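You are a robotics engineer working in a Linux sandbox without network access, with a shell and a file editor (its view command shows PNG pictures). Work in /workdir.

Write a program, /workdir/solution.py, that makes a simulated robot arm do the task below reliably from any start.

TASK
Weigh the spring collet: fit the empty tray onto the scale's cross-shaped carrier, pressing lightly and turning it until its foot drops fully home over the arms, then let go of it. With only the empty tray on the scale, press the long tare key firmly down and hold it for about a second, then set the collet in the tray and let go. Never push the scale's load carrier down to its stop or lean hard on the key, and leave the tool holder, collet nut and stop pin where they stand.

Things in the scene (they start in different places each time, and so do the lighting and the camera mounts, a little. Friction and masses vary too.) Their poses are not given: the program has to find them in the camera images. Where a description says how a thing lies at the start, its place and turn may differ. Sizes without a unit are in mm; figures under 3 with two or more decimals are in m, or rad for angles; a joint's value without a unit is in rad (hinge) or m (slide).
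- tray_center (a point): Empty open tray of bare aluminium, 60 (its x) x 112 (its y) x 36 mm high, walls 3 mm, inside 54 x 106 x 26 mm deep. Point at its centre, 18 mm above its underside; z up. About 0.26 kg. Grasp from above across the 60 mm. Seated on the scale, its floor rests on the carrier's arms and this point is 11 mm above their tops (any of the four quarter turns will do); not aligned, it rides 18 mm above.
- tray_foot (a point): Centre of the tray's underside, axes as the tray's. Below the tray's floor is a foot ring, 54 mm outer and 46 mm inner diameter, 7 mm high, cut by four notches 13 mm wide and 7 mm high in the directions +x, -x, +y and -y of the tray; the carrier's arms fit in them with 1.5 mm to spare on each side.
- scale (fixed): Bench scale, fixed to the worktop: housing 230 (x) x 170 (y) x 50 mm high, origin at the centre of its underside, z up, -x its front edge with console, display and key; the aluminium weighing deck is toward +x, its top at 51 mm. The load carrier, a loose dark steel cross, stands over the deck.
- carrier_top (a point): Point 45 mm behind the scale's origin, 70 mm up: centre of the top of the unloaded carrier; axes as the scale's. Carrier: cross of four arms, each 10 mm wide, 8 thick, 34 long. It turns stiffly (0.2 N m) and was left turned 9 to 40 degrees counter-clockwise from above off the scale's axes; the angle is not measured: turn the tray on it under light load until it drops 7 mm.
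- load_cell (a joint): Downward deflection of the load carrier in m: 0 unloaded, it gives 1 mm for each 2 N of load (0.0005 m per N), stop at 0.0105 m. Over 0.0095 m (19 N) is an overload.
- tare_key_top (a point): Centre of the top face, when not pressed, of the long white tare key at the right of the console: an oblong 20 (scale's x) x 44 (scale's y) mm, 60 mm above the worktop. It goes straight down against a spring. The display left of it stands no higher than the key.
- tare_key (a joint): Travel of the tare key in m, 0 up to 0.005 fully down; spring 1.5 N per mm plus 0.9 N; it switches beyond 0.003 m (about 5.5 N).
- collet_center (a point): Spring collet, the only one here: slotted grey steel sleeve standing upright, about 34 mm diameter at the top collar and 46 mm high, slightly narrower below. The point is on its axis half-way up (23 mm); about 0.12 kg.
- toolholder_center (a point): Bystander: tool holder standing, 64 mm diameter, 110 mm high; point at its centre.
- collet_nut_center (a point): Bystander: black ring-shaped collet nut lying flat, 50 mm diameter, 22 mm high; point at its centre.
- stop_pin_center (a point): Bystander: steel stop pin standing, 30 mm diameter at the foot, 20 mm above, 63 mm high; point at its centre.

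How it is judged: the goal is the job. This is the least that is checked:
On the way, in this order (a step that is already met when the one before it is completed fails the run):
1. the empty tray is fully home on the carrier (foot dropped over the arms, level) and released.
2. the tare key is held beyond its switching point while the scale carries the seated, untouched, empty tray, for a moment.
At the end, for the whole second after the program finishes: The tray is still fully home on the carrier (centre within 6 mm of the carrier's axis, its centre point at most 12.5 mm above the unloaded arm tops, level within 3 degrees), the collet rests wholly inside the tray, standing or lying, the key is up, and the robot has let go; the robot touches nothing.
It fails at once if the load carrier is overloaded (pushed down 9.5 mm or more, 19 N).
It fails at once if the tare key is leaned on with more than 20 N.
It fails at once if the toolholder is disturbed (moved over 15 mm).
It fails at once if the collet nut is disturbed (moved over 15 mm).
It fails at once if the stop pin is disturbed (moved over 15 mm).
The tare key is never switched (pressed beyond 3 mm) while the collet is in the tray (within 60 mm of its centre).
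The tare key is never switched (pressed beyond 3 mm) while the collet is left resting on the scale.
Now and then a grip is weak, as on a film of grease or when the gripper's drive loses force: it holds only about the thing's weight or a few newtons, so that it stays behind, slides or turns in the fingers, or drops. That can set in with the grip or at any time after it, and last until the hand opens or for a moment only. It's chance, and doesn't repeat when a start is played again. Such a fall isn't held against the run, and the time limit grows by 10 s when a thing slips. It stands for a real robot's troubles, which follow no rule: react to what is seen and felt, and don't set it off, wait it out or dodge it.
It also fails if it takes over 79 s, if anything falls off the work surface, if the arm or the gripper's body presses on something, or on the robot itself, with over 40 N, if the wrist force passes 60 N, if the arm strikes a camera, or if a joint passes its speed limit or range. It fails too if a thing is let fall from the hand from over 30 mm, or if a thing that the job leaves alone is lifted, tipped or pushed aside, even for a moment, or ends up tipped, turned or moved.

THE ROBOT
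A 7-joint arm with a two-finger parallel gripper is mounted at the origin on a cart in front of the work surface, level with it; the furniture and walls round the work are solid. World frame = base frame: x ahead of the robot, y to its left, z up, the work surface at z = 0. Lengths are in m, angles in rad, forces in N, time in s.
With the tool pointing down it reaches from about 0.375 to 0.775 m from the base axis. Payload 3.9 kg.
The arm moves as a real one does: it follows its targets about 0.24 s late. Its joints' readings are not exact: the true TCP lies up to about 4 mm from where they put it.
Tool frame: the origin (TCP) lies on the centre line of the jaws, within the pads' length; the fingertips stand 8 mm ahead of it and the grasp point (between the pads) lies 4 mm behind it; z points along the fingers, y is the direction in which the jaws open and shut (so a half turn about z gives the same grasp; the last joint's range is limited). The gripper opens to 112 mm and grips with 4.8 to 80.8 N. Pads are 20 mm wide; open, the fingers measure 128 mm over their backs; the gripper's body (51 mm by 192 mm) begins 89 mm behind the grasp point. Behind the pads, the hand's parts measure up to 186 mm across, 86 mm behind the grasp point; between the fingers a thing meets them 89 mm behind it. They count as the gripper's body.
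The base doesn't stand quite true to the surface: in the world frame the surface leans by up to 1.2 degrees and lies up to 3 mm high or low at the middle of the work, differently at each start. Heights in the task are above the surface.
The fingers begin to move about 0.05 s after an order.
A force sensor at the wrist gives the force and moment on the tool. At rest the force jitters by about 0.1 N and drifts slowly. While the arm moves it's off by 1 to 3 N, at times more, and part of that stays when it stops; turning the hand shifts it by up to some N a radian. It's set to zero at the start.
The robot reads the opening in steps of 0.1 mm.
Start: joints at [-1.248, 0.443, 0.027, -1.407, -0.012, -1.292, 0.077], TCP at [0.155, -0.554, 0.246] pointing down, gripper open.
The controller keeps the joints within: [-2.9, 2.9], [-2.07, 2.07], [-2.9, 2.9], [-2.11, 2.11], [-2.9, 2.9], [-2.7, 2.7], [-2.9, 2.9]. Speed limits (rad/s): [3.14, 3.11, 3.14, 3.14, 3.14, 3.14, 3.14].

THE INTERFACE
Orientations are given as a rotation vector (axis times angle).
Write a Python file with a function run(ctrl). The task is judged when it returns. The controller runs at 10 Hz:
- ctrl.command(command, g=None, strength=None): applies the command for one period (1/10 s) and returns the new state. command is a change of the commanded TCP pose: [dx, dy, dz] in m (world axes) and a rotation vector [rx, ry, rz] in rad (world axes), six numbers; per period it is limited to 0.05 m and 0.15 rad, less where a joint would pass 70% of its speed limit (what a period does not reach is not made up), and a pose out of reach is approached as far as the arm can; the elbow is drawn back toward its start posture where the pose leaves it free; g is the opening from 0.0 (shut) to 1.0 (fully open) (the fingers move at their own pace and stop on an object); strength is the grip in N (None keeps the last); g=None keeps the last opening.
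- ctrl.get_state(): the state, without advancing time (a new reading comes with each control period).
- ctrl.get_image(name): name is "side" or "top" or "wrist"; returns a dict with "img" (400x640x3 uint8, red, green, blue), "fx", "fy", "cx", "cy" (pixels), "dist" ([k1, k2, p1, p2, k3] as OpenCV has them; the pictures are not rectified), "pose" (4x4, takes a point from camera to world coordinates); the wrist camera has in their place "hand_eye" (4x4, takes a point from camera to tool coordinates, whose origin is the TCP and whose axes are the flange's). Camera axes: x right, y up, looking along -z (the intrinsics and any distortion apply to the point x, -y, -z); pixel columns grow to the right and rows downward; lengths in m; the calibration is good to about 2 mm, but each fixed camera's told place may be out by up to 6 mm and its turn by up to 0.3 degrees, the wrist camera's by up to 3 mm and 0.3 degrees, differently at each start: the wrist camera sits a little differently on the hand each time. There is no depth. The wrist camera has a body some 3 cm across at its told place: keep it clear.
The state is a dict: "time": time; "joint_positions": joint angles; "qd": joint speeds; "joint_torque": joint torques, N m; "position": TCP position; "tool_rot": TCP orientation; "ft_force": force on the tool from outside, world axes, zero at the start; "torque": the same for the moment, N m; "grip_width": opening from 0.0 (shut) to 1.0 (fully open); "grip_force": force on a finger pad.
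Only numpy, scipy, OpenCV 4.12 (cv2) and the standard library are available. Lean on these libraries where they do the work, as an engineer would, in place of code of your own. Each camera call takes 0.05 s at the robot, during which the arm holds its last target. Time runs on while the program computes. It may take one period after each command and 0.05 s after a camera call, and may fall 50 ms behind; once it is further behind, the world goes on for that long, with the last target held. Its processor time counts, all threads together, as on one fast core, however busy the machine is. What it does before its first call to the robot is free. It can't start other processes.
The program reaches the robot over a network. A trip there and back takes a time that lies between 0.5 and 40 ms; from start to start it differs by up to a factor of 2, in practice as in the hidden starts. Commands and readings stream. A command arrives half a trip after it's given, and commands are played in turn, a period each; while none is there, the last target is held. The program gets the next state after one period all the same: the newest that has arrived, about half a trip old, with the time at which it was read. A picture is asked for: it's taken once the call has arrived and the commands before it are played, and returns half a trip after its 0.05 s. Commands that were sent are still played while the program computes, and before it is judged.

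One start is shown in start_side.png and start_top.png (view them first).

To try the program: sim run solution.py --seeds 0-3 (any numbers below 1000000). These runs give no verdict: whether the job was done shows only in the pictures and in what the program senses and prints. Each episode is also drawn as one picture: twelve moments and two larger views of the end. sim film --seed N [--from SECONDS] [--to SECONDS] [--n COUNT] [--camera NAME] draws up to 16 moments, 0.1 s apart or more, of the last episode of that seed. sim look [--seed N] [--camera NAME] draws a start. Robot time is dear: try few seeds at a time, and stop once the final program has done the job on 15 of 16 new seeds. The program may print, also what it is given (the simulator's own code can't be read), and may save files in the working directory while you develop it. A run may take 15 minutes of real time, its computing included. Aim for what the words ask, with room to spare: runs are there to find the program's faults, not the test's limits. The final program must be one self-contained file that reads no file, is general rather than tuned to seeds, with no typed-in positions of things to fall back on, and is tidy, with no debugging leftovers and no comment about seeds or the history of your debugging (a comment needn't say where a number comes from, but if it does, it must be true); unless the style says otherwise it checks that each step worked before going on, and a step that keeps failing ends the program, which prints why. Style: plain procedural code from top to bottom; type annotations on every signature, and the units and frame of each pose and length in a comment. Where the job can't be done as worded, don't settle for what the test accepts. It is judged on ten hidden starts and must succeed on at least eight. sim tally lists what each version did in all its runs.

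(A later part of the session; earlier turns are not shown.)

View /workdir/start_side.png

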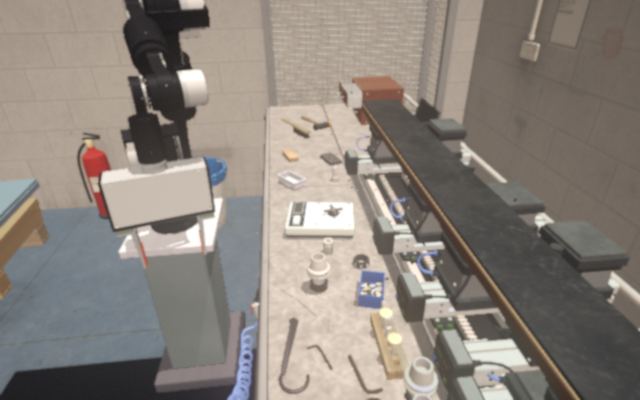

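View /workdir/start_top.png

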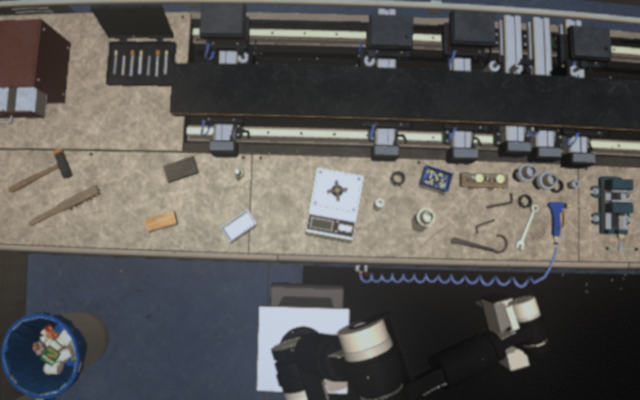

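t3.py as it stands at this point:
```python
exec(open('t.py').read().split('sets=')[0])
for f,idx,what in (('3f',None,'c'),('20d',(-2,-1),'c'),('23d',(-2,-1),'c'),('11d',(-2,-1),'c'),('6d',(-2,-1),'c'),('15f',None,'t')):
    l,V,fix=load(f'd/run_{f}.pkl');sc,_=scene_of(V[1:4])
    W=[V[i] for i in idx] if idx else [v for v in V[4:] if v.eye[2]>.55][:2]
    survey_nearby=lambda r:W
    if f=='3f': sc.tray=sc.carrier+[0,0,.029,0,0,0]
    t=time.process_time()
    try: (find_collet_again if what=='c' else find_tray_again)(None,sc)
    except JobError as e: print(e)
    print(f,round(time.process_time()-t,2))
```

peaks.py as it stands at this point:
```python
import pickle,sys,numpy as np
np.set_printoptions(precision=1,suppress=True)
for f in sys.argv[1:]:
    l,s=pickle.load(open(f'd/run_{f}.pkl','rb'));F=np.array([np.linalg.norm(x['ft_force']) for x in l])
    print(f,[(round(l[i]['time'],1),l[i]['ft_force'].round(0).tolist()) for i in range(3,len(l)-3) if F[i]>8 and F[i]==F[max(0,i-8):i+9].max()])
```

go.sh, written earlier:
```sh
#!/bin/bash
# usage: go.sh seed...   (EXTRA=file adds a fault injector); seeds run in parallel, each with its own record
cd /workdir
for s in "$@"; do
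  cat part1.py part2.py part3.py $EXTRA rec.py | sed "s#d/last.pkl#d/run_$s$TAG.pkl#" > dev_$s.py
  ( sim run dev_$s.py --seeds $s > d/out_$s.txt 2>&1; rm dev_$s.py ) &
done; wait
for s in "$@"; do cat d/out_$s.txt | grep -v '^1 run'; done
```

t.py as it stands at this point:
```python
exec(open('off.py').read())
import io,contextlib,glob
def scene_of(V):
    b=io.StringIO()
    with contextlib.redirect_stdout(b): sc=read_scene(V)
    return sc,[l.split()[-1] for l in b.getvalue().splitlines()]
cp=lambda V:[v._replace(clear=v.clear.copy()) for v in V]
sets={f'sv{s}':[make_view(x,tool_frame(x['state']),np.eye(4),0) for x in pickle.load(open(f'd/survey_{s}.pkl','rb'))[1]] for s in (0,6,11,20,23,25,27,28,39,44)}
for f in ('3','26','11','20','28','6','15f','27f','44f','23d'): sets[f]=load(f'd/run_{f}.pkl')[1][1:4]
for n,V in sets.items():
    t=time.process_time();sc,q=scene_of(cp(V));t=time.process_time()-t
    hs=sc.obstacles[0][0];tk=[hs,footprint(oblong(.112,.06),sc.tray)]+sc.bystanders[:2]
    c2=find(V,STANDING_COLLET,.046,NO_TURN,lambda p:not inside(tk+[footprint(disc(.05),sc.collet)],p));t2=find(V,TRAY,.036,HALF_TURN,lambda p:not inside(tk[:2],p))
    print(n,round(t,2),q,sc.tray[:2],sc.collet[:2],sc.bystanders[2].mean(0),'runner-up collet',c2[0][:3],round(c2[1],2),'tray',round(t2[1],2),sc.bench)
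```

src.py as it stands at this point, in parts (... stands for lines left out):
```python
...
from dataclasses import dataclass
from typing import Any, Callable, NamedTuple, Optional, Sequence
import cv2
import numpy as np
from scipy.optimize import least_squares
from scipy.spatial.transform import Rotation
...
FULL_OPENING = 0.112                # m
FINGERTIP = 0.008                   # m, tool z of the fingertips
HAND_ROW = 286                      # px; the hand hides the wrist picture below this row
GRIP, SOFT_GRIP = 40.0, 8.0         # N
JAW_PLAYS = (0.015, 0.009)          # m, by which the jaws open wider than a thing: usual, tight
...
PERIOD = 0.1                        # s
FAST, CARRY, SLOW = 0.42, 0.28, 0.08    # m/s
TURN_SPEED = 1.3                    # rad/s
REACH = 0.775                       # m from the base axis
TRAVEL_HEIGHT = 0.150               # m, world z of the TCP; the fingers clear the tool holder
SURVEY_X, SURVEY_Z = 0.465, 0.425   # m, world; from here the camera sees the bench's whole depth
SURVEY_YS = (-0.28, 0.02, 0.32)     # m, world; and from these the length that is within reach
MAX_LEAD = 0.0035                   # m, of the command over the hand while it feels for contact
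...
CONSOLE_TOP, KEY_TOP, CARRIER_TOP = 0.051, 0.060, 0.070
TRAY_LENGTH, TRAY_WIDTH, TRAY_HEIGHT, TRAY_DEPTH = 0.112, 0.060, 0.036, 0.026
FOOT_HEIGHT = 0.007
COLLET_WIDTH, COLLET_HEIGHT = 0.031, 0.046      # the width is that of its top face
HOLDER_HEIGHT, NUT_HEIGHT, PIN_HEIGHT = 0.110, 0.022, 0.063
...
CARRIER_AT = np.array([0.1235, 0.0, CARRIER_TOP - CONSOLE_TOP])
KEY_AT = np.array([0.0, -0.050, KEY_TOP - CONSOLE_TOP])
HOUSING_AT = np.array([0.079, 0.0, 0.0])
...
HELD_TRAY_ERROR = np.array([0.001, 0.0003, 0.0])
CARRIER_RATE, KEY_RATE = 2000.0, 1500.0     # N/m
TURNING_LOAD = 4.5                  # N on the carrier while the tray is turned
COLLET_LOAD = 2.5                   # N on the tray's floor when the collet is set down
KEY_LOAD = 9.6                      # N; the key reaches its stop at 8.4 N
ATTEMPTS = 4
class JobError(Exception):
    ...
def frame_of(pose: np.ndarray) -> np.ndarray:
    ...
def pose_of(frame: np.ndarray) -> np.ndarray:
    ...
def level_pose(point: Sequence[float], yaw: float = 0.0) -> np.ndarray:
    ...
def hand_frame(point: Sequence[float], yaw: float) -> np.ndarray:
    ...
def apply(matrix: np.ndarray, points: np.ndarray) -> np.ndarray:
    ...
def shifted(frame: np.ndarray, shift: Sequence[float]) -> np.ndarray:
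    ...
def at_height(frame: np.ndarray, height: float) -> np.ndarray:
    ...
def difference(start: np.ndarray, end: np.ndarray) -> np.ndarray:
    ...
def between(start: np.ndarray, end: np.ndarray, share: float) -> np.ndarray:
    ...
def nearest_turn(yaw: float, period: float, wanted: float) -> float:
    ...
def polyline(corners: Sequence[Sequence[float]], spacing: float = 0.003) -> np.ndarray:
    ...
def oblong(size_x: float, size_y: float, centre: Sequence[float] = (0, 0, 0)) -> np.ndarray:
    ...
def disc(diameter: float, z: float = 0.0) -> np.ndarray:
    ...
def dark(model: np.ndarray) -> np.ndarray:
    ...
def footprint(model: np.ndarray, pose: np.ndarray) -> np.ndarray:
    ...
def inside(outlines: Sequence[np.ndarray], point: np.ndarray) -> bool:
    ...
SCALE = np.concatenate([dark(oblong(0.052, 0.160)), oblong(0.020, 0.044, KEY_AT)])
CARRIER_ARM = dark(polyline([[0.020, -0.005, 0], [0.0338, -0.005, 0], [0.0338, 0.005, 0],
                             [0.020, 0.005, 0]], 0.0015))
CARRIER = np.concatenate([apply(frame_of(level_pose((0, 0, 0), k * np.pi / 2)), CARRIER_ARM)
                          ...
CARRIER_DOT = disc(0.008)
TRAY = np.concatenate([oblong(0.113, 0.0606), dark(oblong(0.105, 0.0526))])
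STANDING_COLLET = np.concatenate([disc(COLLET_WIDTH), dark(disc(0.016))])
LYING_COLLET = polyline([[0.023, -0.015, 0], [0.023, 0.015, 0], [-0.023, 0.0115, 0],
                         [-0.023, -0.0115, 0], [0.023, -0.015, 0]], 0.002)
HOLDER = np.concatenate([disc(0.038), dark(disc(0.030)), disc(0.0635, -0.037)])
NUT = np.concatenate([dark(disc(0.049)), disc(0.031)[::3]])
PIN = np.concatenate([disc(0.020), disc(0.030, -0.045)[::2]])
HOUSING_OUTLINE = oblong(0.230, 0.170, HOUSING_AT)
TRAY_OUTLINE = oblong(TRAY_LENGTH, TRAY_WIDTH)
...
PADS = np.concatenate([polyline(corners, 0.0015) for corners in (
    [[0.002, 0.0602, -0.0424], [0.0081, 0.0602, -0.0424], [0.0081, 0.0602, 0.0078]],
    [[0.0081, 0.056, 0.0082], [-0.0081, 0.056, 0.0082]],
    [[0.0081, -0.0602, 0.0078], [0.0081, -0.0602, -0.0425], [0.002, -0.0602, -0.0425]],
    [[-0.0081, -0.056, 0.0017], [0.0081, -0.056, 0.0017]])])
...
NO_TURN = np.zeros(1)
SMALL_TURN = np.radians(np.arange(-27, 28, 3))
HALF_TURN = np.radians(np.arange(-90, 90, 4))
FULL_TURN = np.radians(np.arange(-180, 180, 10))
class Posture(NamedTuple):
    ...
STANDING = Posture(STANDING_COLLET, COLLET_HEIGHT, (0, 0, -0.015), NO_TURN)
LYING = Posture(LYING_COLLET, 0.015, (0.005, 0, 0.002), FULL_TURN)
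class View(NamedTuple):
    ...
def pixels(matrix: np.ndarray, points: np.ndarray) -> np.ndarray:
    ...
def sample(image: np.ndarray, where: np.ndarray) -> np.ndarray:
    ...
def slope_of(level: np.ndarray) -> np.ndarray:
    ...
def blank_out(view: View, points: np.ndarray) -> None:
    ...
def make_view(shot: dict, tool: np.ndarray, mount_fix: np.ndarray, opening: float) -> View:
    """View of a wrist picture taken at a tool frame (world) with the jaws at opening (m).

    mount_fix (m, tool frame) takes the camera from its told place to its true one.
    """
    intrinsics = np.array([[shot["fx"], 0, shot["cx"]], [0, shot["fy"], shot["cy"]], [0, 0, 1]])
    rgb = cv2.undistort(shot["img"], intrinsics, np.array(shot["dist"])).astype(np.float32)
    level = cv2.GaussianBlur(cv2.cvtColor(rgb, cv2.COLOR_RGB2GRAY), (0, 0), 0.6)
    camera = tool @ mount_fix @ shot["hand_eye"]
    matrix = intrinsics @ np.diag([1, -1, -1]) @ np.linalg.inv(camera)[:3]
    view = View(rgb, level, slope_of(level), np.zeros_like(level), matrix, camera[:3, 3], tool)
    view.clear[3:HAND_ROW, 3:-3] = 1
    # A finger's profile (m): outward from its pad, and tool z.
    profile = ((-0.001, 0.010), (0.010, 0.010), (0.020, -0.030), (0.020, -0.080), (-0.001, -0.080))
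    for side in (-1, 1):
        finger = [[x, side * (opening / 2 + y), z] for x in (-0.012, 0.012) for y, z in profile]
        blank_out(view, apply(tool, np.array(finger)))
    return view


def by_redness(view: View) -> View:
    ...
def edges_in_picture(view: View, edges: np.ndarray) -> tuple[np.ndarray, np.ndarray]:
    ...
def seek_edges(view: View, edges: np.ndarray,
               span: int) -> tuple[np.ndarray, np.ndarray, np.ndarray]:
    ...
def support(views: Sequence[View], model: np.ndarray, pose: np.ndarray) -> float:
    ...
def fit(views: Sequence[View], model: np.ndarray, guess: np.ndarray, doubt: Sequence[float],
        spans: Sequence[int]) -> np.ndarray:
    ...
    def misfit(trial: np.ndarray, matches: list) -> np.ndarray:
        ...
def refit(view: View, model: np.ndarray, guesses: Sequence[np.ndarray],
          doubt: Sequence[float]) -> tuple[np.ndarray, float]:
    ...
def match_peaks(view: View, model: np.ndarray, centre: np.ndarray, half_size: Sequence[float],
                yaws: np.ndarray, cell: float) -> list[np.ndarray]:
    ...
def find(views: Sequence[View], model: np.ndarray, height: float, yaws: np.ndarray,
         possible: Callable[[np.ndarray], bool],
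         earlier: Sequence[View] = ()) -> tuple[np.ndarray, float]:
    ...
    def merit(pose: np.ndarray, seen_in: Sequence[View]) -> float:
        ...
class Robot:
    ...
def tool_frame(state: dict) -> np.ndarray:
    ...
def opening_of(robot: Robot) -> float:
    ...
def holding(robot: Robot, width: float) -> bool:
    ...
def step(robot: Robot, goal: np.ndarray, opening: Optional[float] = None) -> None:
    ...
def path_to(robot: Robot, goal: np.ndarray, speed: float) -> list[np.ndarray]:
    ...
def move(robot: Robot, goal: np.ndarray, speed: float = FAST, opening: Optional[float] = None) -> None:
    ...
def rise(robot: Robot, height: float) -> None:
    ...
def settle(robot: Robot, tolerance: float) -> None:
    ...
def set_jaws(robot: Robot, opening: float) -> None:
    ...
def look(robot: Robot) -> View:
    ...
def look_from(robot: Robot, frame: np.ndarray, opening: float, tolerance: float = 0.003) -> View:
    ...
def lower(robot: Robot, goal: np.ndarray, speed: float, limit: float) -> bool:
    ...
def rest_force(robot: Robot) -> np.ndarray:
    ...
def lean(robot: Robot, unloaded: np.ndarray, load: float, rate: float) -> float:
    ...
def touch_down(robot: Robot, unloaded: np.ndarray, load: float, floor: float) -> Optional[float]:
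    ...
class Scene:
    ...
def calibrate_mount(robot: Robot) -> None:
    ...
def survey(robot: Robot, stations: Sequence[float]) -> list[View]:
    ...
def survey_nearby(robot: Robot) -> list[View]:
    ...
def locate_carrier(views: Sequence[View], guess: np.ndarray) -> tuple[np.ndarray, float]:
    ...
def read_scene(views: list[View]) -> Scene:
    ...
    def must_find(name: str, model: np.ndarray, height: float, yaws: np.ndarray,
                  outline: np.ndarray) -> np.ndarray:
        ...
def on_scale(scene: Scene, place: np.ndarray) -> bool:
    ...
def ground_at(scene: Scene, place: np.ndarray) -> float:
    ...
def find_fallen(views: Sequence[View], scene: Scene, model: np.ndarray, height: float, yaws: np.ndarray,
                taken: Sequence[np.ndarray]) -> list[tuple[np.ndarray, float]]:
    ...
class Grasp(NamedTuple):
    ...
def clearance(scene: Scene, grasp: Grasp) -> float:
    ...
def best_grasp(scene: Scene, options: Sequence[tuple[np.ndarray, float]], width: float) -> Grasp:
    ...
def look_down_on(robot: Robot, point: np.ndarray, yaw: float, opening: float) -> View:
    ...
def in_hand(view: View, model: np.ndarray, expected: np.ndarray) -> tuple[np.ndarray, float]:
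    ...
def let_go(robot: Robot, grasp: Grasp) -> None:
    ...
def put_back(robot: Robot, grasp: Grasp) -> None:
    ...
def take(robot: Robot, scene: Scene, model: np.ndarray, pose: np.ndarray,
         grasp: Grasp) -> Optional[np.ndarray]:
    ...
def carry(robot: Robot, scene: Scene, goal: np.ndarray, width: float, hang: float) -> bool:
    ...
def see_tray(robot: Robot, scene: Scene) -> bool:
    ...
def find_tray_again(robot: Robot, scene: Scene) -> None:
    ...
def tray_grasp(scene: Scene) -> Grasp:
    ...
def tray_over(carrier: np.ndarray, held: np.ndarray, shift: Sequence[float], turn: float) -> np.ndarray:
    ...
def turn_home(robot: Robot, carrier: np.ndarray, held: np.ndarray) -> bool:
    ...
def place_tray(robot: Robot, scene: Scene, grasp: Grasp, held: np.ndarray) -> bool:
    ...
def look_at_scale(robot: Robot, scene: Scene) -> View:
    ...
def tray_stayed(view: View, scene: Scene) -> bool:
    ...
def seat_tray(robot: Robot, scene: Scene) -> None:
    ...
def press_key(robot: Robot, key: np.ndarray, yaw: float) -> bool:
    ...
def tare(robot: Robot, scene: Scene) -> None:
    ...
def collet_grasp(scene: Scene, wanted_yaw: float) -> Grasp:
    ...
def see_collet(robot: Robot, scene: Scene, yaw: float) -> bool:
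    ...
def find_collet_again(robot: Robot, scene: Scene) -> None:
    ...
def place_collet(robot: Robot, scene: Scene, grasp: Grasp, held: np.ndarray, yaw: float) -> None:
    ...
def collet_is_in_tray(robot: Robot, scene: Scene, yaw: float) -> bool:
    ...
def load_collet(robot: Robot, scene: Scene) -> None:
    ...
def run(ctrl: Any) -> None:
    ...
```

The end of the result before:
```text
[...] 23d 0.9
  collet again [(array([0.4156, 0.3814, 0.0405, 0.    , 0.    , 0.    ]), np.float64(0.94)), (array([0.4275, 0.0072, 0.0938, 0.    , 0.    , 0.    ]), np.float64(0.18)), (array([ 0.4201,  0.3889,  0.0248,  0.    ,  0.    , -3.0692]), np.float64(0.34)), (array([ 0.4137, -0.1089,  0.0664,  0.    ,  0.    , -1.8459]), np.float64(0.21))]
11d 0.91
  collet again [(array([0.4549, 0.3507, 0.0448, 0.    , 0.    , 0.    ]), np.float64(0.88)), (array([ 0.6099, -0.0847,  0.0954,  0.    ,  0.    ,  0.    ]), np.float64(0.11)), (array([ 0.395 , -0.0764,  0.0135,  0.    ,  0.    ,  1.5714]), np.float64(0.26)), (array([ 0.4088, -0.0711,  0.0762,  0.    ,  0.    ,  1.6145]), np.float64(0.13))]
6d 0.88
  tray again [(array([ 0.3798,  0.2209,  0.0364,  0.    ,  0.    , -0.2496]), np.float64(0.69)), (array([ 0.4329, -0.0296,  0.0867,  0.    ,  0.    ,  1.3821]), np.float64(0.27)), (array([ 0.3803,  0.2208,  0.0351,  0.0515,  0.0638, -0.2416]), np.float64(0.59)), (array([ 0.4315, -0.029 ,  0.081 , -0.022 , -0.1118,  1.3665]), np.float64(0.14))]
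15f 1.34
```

```bash
cd /workdir && cat > t4.py <<'E'
exec(open('t.py').read().split('for n,V in sets')[0])
def vis(V,m,p): return [round(float((sample(v.clear,edges_in_picture(v,apply(frame_of(p),m))[0][None])>.99).mean()),2) for v in V]
o=[]
for n,V in sets.items():
    sc,q=scene_of(cp(V))
    hs=sc.obstacles[0][0];tk=[hs,footprint(oblong(.112,.06),sc.tray)]+sc.bystanders
    c2=find(V,STANDING_COLLET,.046,NO_TURN,lambda p:not inside(tk+[footprint(disc(.05),sc.collet)],p))
    print(n,q[4],vis(V,STANDING_COLLET,sc.collet),'false',c2[0][:2],round(c2[1],2),vis(V,STANDING_COLLET,c2[0]),'tray',vis(V,TRAY,sc.tray))
    if n in('3','11','6'):
      for p in (sc.collet,c2[0]):
        v=V[int(np.argmax(vis(V,STANDING_COLLET,p)))];u,w=pixels(v.matrix,p[:3]).astype(int);u=np.clip(u,40,599);w=np.clip(w,40,359)
        o.append(crop(v,STANDING_COLLET,p,(u-40,w-40,u+40,w+40),4,n))
sheet(o,2+1)
E
python3 t4.py
```

View /workdir/m.png

```text
sv0 0.84 [1.0, 1.0, 0.0] false [ 0.6308 -0.4236] 0.46 [1.0, 0.0, 0.0] tray [0.0, 1.0, 1.0]
sv6 0.85 [0.0, 1.0, 1.0] false [ 0.622  -0.4574] 0.5 [1.0, 0.0, 0.0] tray [0.64, 0.57, 0.0]
sv11 0.93 [0.0, 1.0, 1.0] false [ 0.6197 -0.439 ] 0.43 [1.0, 0.0, 0.0] tray [1.0, 0.14, 0.0]
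sv20 0.87 [0.0, 1.0, 1.0] false [ 0.6217 -0.4592] 0.48 [1.0, 0.0, 0.0] tray [0.71, 0.61, 0.0]
sv23 0.93 [0.0, 1.0, 0.0] false [ 0.6199 -0.4618] 0.48 [1.0, 0.0, 0.0] tray [0.0, 1.0, 1.0]
sv25 0.93 [0.0, 1.0, 1.0] false [ 0.6213 -0.4544] 0.47 [1.0, 0.0, 0.0] tray [1.0, 1.0, 0.0]
sv27 0.84 [0.0, 1.0, 1.0] false [ 0.6224 -0.4399] 0.48 [1.0, 0.0, 0.0] tray [1.0, 1.0, 0.0]
sv28 0.8 [1.0, 1.0, 0.0] false [ 0.6251 -0.4582] 0.48 [1.0, 0.0, 0.0] tray [0.0, 1.0, 1.0]
sv39 0.87 [0.0, 1.0, 1.0] false [ 0.6035 -0.441 ] 0.44 [1.0, 0.0, 0.0] tray [1.0, 1.0, 0.0]
sv44 0.92 [1.0, 1.0, 0.0] false [ 0.6201 -0.4384] 0.46 [1.0, 0.0, 0.0] tray [0.0, 1.0, 1.0]
3 0.69 [1.0, 1.0, 0.0] false [ 0.3346 -0.4959] 0.57 [1.0, 0.0, 0.0] tray [0.0, 1.0, 1.0]
26 0.83 [0.0, 1.0, 1.0] false [ 0.6192 -0.4378] 0.45 [1.0, 0.0, 0.0] tray [1.0, 1.0, 0.0]
11 0.94 [0.0, 1.0, 1.0] false [ 0.3311 -0.5032] 0.6 [1.0, 0.0, 0.0] tray [1.0, 0.46, 0.0]
20 0.87 [0.0, 1.0, 1.0] false [ 0.6201 -0.4609] 0.5 [1.0, 0.0, 0.0] tray [0.96, 0.96, 0.0]
28 0.85 [1.0, 1.0, 0.0] false [ 0.6229 -0.4607] 0.48 [1.0, 0.0, 0.0] tray [0.0, 1.0, 1.0]
6 0.86 [0.0, 1.0, 1.0] false [ 0.6205 -0.4373] 0.46 [1.0, 0.0, 0.0] tray [0.73, 0.73, 0.0]
15f 0.85 [1.0, 1.0, 0.0] false [ 0.3316 -0.4955] 0.6 [1.0, 0.0, 0.0] tray [0.0, 1.0, 0.57]
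27f 0.82 [0.0, 1.0, 1.0] false [ 0.3339 -0.4984] 0.6 [1.0, 0.0, 0.0] tray [1.0, 1.0, 0.0]
44f 0.92 [1.0, 1.0, 0.0] false [ 0.6188 -0.4415] 0.48 [1.0, 0.0, 0.0] tray [0.0, 1.0, 1.0]
23d 0.9 [0.54, 1.0, 0.0] false [ 0.6211 -0.4619] 0.46 [1.0, 0.0, 0.0] tray [0.0, 1.0, 1.0]
```

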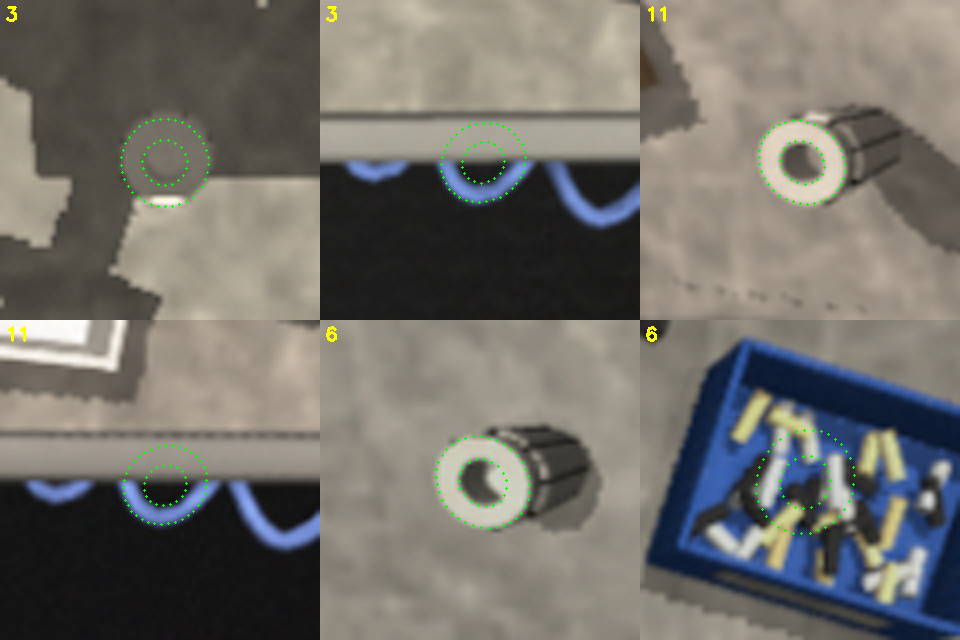

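```bash
cd /workdir && python3 - <<'E'
s=open('src.py').read()
a='''    view.clear[3:HAND_ROW, 3:-3] = 1
'''
b=a+'''    blue = (rgb[..., 2] > 1.4 * rgb[..., 0] + 15).astype(np.uint8)
    view.slope[cv2.dilate(blue, np.ones((5, 5))) > 0] = 0       # nothing that is sought is blue
'''
assert s.count(a)==1
open('src.py','w').write(s.replace(a,b))
E
python3 t.py | cut -c1-175; python3 t3.py | sed 's/np.float64//g; s/array//g;s/ 0.    ,//g'
```

```bash
cd /workdir && ./go.sh 60 61 62 63; python3 peaks.py 60 61 62 63
```

```text
sv0 1.69 ['0.96', '0.8', '0.82', '0.72', '0.84', '0.73'] [0.5368 0.3335] [ 0.4794 -0.2012] [0.6003 0.2683] runner-up collet [0.5993 0.2679 0.0338] 0.56 tray 0.43 [0.0032 0.027
sv6 1.71 ['0.96', '0.68', '0.85', '0.78', '0.85', '0.66'] [ 0.3826 -0.3788] [0.4552 0.3416] [0.5801 0.2687] runner-up collet [0.5798 0.2685 0.0325] 0.56 tray 0.44 [-0.0018  0.
sv11 1.72 ['0.96', '0.88', '0.86', '0.69', '0.93', '0.77'] [ 0.4082 -0.4309] [0.4134 0.3786] [0.6127 0.3191] runner-up collet [0.6092 0.3205 0.042 ] 0.35 tray 0.45 [-0.001  -0
sv20 1.72 ['0.96', '0.69', '0.81', '0.7', '0.87', '0.73'] [ 0.4204 -0.3676] [0.472  0.3369] [0.6113 0.2829] runner-up collet [0.6064 0.2868 0.0472] 0.35 tray 0.44 [ 0.0124 -0.
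sv23 1.64 ['0.96', '0.84', '0.81', '0.72', '0.93', '0.77'] [0.4787 0.2316] [ 0.3661 -0.3077] [0.6295 0.2551] runner-up collet [0.628  0.2534 0.0323] 0.57 tray 0.37 [ 0.0302 -0
sv25 1.64 ['0.97', '0.84', '0.85', '0.62', '0.93', '0.79'] [ 0.4885 -0.2538] [0.4455 0.2607] [0.5852 0.2663] runner-up collet [0.5828 0.2683 0.0433] 0.42 tray 0.43 [-0.0045  0
sv27 1.72 ['0.96', '0.78', '0.83', '0.63', '0.84', '0.68'] [ 0.4501 -0.2351] [0.5614 0.2101] [0.606  0.2507] runner-up collet [0.6056 0.2504 0.0323] 0.59 tray 0.44 [ 0.0295  0
sv28 1.68 ['0.96', '0.8', '0.84', '0.7', '0.8', '0.72'] [0.5596 0.3849] [ 0.4023 -0.2455] [0.6161 0.2967] runner-up collet [0.6129 0.2881 0.0471] 0.39 tray 0.46 [ 0.0151  0.00
sv39 1.69 ['0.96', '0.77', '0.79', '0.75', '0.87', '0.68'] [ 0.4032 -0.2251] [0.4911 0.4011] [0.5805 0.249 ] runner-up collet [0.5804 0.2485 0.0329] 0.61 tray 0.45 [ 0.0133  0
sv44 1.68 ['0.96', '0.87', '0.83', '0.68', '0.92', '0.78'] [0.5444 0.2826] [ 0.5131 -0.2988] [0.6194 0.2392] runner-up collet [0.6151 0.2314 0.0434] 0.43 tray 0.4 [ 0.0023 -0.
3 1.67 ['0.95', '0.71', '0.77', '0.78', '0.69', '0.7'] [0.5537 0.2483] [ 0.4874 -0.2374] [0.6053 0.314 ] runner-up collet [0.6046 0.3117 0.0323] 0.54 tray 0.35 [ 0.027   0.022
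26 1.73 ['0.96', '0.7', '0.82', '0.76', '0.83', '0.78'] [ 0.5216 -0.2684] [0.414  0.2783] [0.6207 0.2665] runner-up collet [0.6179 0.2697 0.0445] 0.39 tray 0.36 [ 0.0011  0.01
11 1.71 ['0.96', '0.9', '0.8', '0.71', '0.94', '0.77'] [ 0.4078 -0.4329] [0.4157 0.3797] [0.6148 0.3195] runner-up collet [0.6129 0.3149 0.0311] 0.48 tray 0.45 [ 0.0205  0.002
20 1.73 ['0.96', '0.79', '0.8', '0.76', '0.87', '0.73'] [ 0.4184 -0.3665] [0.4721 0.3372] [0.6113 0.2832] runner-up collet [0.6065 0.2864 0.0487] 0.43 tray 0.44 [ 0.0035  0.00
28 1.72 ['0.96', '0.79', '0.83', '0.75', '0.85', '0.65'] [0.5578 0.3838] [ 0.4012 -0.2467] [0.6141 0.2953] runner-up collet [0.6126 0.2938 0.0337] 0.53 tray 0.47 [ 0.0174  0.0
6 1.66 ['0.96', '0.7', '0.81', '0.77', '0.86', '0.69'] [ 0.3819 -0.378 ] [0.4559 0.3429] [0.5808 0.2696] runner-up collet [0.5803 0.2694 0.0321] 0.54 tray 0.45 [-0.0086  0.018
15f 1.64 ['0.96', '0.71', '0.8', '0.75', '0.85', '0.64'] [0.3701 0.3036] [ 0.5742 -0.2828] [0.613  0.2632] runner-up collet [0.6111 0.2618 0.0322] 0.56 tray 0.43 [ 0.0006  0.0
27f 1.64 ['0.96', '0.75', '0.81', '0.71', '0.82', '0.67'] [ 0.4495 -0.2333] [0.5612 0.2123] [0.6061 0.2531] runner-up collet [0.6052 0.2525 0.0335] 0.6 tray 0.46 [ 0.0223  0.0
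44f 1.72 ['0.96', '0.86', '0.81', '0.71', '0.92', '0.79'] [0.5446 0.2809] [ 0.5136 -0.3012] [0.6196 0.237 ] runner-up collet [0.6158 0.2291 0.0453] 0.43 tray 0.54 [ 0.0133 -0.
23d 1.73 ['0.94', '0.84', '0.82', '0.71', '0.9', '0.79'] [0.4794 0.2322] [ 0.3689 -0.3053] [0.6304 0.2555] runner-up collet [0.6282 0.2535 0.0327] 0.57 tray 0.47 [ 0.0073  0.0
  collet again [(([ 0.6198, -0.4313,  0.0394,    0.    ]), (0.24)), (([0.6394, 0.0935, 0.0926, 0.    ]), (0.19)), (([ 0.5284, -0.2057,  0.0164,   -0.4371]), (0.74)), (([ 0.451 ,  0.0374,  0.0618,   -2.9488]), (0.22))]
3f 0.91
  collet again [(([0.5641, 0.1374, 0.0548, 0.    ]), (0.25)), (([ 0.6166, -0.116 ,  0.0966,    0.    ]), (0.22)), (([ 0.5624,  0.1389,  0.0151,   -0.8345]), (0.52)), (([ 0.4997,  0.0082,  0.0684,   -3.0817]), (0.23))]
20d 0.9
  collet again [(([ 0.5354, -0.1308,  0.0461,    0.    ]), (0.17)), (([ 0.4618, -0.0077,  0.0981,    0.    ]), (0.18)), (([ 0.5334, -0.1447,  0.0176,    0.4702]), (0.78)), (([ 0.445 , -0.0597,  0.0719,   -1.7687]), (0.29))]
23d 0.91
  collet again [(([0.4156, 0.3814, 0.0405, 0.    ]), (0.94)), (([0.4275, 0.0072, 0.0938, 0.    ]), (0.18)), (([ 0.4201,  0.3889,  0.0248,   -3.0692]), (0.34)), (([ 0.4137, -0.1089,  0.0664,   -1.8459]), (0.21))]
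11d 0.91
  collet again [(([0.4549, 0.3507, 0.0448, 0.    ]), (0.88)), (([ 0.6099, -0.0847,  0.0954,    0.    ]), (0.11)), (([ 0.395 , -0.0764,  0.0135,    1.5714]), (0.26)), (([ 0.4088, -0.0711,  0.0762,    1.6145]), (0.13))]
6d 0.9
  tray again [(([ 0.3798,  0.2209,  0.0364,   -0.2496]), (0.69)), (([ 0.4329, -0.0296,  0.0867,    1.3821]), (0.27)), (([ 0.3803,  0.2208,  0.0351,  0.0515,  0.0638, -0.2416]), (0.59)), (([ 0.4315, -0.029 ,  0.081 , -0.022 , -0.1118,  1.3665]), (0.14))]
15f 1.39
```

```text
seed 60: ran (45.33 s, 1.88 s of it while the program computed)
  peaks (forces smoothed over 0.04 s; joint_speed as a share of its limit): {'wrist_N': 13.38, 'joint_speed': 0.42}
  printed:
    scale [0.4159 0.0152 0.0491 0.     0.     0.1884] 0.96
    tray [ 0.3664 -0.3777  0.0313  0.      0.     -0.4051] 0.79
    tool holder [ 0.614  -0.2444  0.1068  0.      0.      0.    ] 0.8
    collet nut [ 0.597  -0.3599  0.0161  0.      0.      0.    ] 0.76
    collet [0.5012 0.2546 0.0501 0.     0.     0.    ] 0.95
    stop pin [0.6213 0.2174 0.0674 0.     0.     0.    ] 0.75
    close tray 10.5417 [ 0.3684 -0.3801  0.0364  0.      0.     -0.4032] 0.93
      clearance 0.1164 0.075
      gripped 13.2417 0.059910508474576275 [-0.0003  0.      0.0134 -0.      0.0012  0.0003]
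      in hand [ 0.0001  0.0007  0.0099 -0.      0.0012  0.0008] 0.76
      in hand [ 0.0002  0.0009  0.0097 -0.      0.0012 -0.0028] 0.71
      carrier 17.65 [0.5366 0.0376 0.0689 0.     0.     0.8115] 0.91 [-0.0001 -0.0016  0.0014  0.      0.     -0.0018]
      riding 20.55 0.09678195635869453 0.09528116111755983
      drop 23.25 0 0 0.0 0.007011629289968305
      home? [-0.0004  0.0012  0.0007  0.      0.      0.0023] 0.82
      key 29.9083 0.06717130800964445 0.004751311924755641 8.096953719028452 9 0.06486634902458063
    close collet 32.6583 [0.5018 0.2535 0.0461 0.     0.     0.    ] 0.91 [ 0.0006 -0.0011 -0.004   0.      0.      0.    ]
      clearance 0.0622 0.046
      gripped 35.2583 0.03177762711864406 [-0.0002  0.      0.0144 -0.0001  0.0016  0.    ]
      in hand [-0.0008  0.0004  0.0127 -0.0001  0.0016  0.    ] 0.77
      in hand [-0.0009  0.0004  0.0124 -0.0001  0.0016  0.    ] 0.77
      collet down 41.9667 0.10313367606400985 0.10558614085061895
      in tray? False [ 0.0008 -0.0006  0.0193] 0.83
    Done: the collet is in the tray on the tared scale.
seed 60 drawn, picture: /workdir/pics/film_31_60.png
seed 61: ran (45.62 s, 1.88 s of it while the program computed)
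  peaks (forces smoothed over 0.04 s; joint_speed as a share of its limit): {'wrist_N': 14.72, 'joint_speed': 0.43}
  printed:
    scale [0.4488 0.1254 0.0462 0.     0.     0.0779] 0.95
    tray [ 0.437   0.3737  0.0374  0.      0.     -0.4982] 0.77
    tool holder [ 0.6169 -0.2514  0.1037  0.      0.      0.    ] 0.8
    collet nut [ 0.5926 -0.3577  0.0109  0.      0.      0.    ] 0.76
    collet [ 0.461  -0.2763  0.0372  0.      0.      0.    ] 0.74
    stop pin [0.6224 0.3468 0.0672 0.     0.     0.    ] 0.7
    close tray 9.275 [ 0.4374  0.3736  0.0353  0.      0.     -0.5006] 0.85
      clearance 0.0561 0.075
      gripped 11.975 0.06002440677966102 [ 0.0001  0.      0.0135  0.0009  0.0012 -0.0001]
      in hand [ 0.0013  0.0007  0.0116  0.0009  0.0012 -0.0041] 0.73
      in hand [ 0.0013  0.0008  0.0112  0.0008  0.0012 -0.0084] 0.67
      carrier 16.7917 [0.572  0.134  0.0674 0.     0.     0.4668] 0.88 [ 0.0006 -0.0023  0.0015  0.      0.     -0.0073]
      riding 20.0917 0.09208596442387175 0.09220147898206475
      drop 22.4917 0 0 -2.0 0.006912823957810704
      home? [-0.0008 -0.0001  0.001   0.      0.     -0.0221] 0.78
      key 29.2583 0.0642825334858412 0.004901459857823871 8.122053565013879 9 0.06259131858697728
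    close collet 31.7167 [ 0.4614 -0.2777  0.0382  0.      0.      0.    ] 0.67 [ 0.0004 -0.0015  0.001   0.      0.      0.    ]
      clearance 0.0635 0.046
      gripped 34.4167 0.03120813559322034 [-0.0001  0.      0.015   0.0002  0.0004 -0.0001]
      in hand [-0.0006  0.0002  0.0155  0.0002  0.0004 -0.0001] 0.69
      in hand [-0.0006  0.0001  0.0154  0.0002  0.0004 -0.0001] 0.69
      collet down 42.2417 0.09744732954211327 0.10098475175390592
      in tray? False [ 0.0005 -0.0007  0.0193] 0.54
    Done: the collet is in the tray on the tared scale.
seed 61 drawn, picture: /workdir/pics/film_30_61.png
seed 62: ran (45.53 s, 1.88 s of it while the program computed)
  peaks (forces smoothed over 0.04 s; joint_speed as a share of its limit): {'wrist_N': 16.02, 'joint_speed': 0.43}
  printed:
    scale [ 0.4652  0.1418  0.0479  0.      0.     -0.0923] 0.96
    tray [ 0.4604 -0.3941  0.0365  0.      0.     -0.0438] 0.69
    tool holder [ 0.5975 -0.2522  0.1123  0.      0.      0.    ] 0.79
    collet nut [ 0.5958 -0.3314  0.0233  0.      0.      0.    ] 0.76
    collet [0.595  0.2655 0.0454 0.     0.     0.    ] 0.82
    stop pin [0.5963 0.3318 0.0664 0.     0.     0.    ] 0.59
    close tray 10.5833 [ 0.4626 -0.3941  0.0444  0.      0.     -0.0465] 0.94
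      clearance 0.0702 0.075
      gripped 13.2833 0.06002440677966102 [-0.0002  0.      0.0133  0.0002  0.0013 -0.0001]
      in hand [-0.0001  0.0008  0.012   0.0002  0.0013 -0.0049] 0.75
      in hand [-0.0005  0.0003  0.0102  0.0002  0.0013 -0.0026] 0.78
      carrier 18.1 [0.5877 0.1302 0.0677 0.     0.     0.4382] 0.9 [-0.0005 -0.0017  0.0007  0.      0.     -0.005 ]
      riding 21.5 0.09234108425497434 0.0935331514044176
      drop 23.8 0 0 -2.0 0.007009511564253487
      home? [-0.0006  0.0008  0.0017  0.      0.     -0.0257] 0.72
      key 30.3667 0.06643611363184285 0.004754490005137647 7.990225021184238 9 0.0633417246324135
    close collet 32.925 [0.5966 0.2643 0.0424 0.     0.     0.    ] 0.85 [ 0.0016 -0.0012 -0.0029  0.      0.      0.    ]
      clearance 0.0124 0.046
      gripped 35.625 0.03189152542372881 [-0.0002  0.      0.0149  0.0007  0.0015 -0.    ]
      in hand [-0.0011  0.0003  0.0117  0.0007  0.0015 -0.    ] 0.85
      in hand [-0.0012  0.0003  0.0115  0.0007  0.0015 -0.    ] 0.8
      collet down 42.15 0.10179591529718524 0.10524599460537758
      in tray? False [ 0.0006 -0.0005  0.0193] 0.75
    Done: the collet is in the tray on the tared scale.
seed 62 drawn, picture: /workdir/pics/film_32_62.png
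seed 63: ran (45.55 s, 1.82 s of it while the program computed)
  peaks (forces smoothed over 0.04 s; joint_speed as a share of its limit): {'wrist_N': 16.43, 'joint_speed': 0.47}
  printed:
    scale [ 0.4512  0.0458  0.0524  0.      0.     -0.0034] 0.96
    tray [ 0.433   0.3397  0.0427  0.      0.     -0.9283] 0.78
    tool holder [ 0.608  -0.2134  0.1093  0.      0.      0.    ] 0.82
    collet nut [ 0.6009 -0.3237  0.0197  0.      0.      0.    ] 0.76
    collet [ 0.5296 -0.3354  0.0437  0.      0.      0.    ] 0.89
    stop pin [0.6397 0.2588 0.0706 0.     0.     0.    ] 0.68
    close tray 9.3333 [ 0.4322  0.3383  0.042   0.      0.     -0.9311] 0.93
      clearance 0.1304 0.075
      gripped 12.0333 0.059910508474576275 [-0.0003  0.      0.0134  0.0002  0.0014 -0.    ]
      in hand [-0.0001  0.0006  0.0093  0.0002  0.0014 -0.0009] 0.81
      in hand [-0.0002  0.0006  0.0097  0.0002  0.0014 -0.003 ] 0.69
      carrier 16.75 [0.5731 0.0441 0.0717 0.     0.     0.2545] 0.9 [-0.0015 -0.0018  0.0017  0.      0.      0.0045]
      riding 20.05 0.0976239141797401 0.09807677431742293
      drop 22.45 0 0 -2.0 0.0069202209057688535
      home? [ 0.0005 -0.0002  0.0002  0.      0.     -0.0284] 0.73
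      key 29.0083 0.07100955852781426 0.00481535684644499 8.278057397231306 9 0.06874924976208416
    close collet 31.5667 [ 0.5286 -0.3365  0.0466  0.      0.      0.    ] 0.89 [-0.001  -0.0011  0.0029  0.      0.      0.    ]
      clearance 0.014 0.046
      gripped 34.1667 0.031435932203389826 [-0.0003  0.      0.0151  0.0004  0.0005 -0.0001]
      in hand [-0.0012  0.0004  0.0154  0.0004  0.0005 -0.0001] 0.8
      in hand [-0.0011  0.0003  0.0154  0.0004  0.0005 -0.0001] 0.8
      collet down 42.1833 0.10222457349060297 0.1053909836099462
      in tray? False [ 0.001  -0.0005  0.0187] 0.82
    Done: the collet is in the tray on the tared scale.
seed 63 drawn, picture: /workdir/pics/film_33_63.png
60 [(13.2, [-1.0, 4.0, 14.0]), (29.8, [-2.0, 1.0, 8.0]), (35.6, [-2.0, -0.0, 8.0])]
61 [(29.4, [-2.0, -1.0, 8.0]), (34.5, [-2.0, 3.0, 14.0])]
62 [(13.6, [-1.0, 2.0, 14.0]), (30.5, [-1.0, -2.0, 8.0]), (35.9, [-4.0, -1.0, 16.0])]
63 [(29.1, [-2.0, -2.0, 8.0]), (34.5, [-3.0, 3.0, 16.0])]
```

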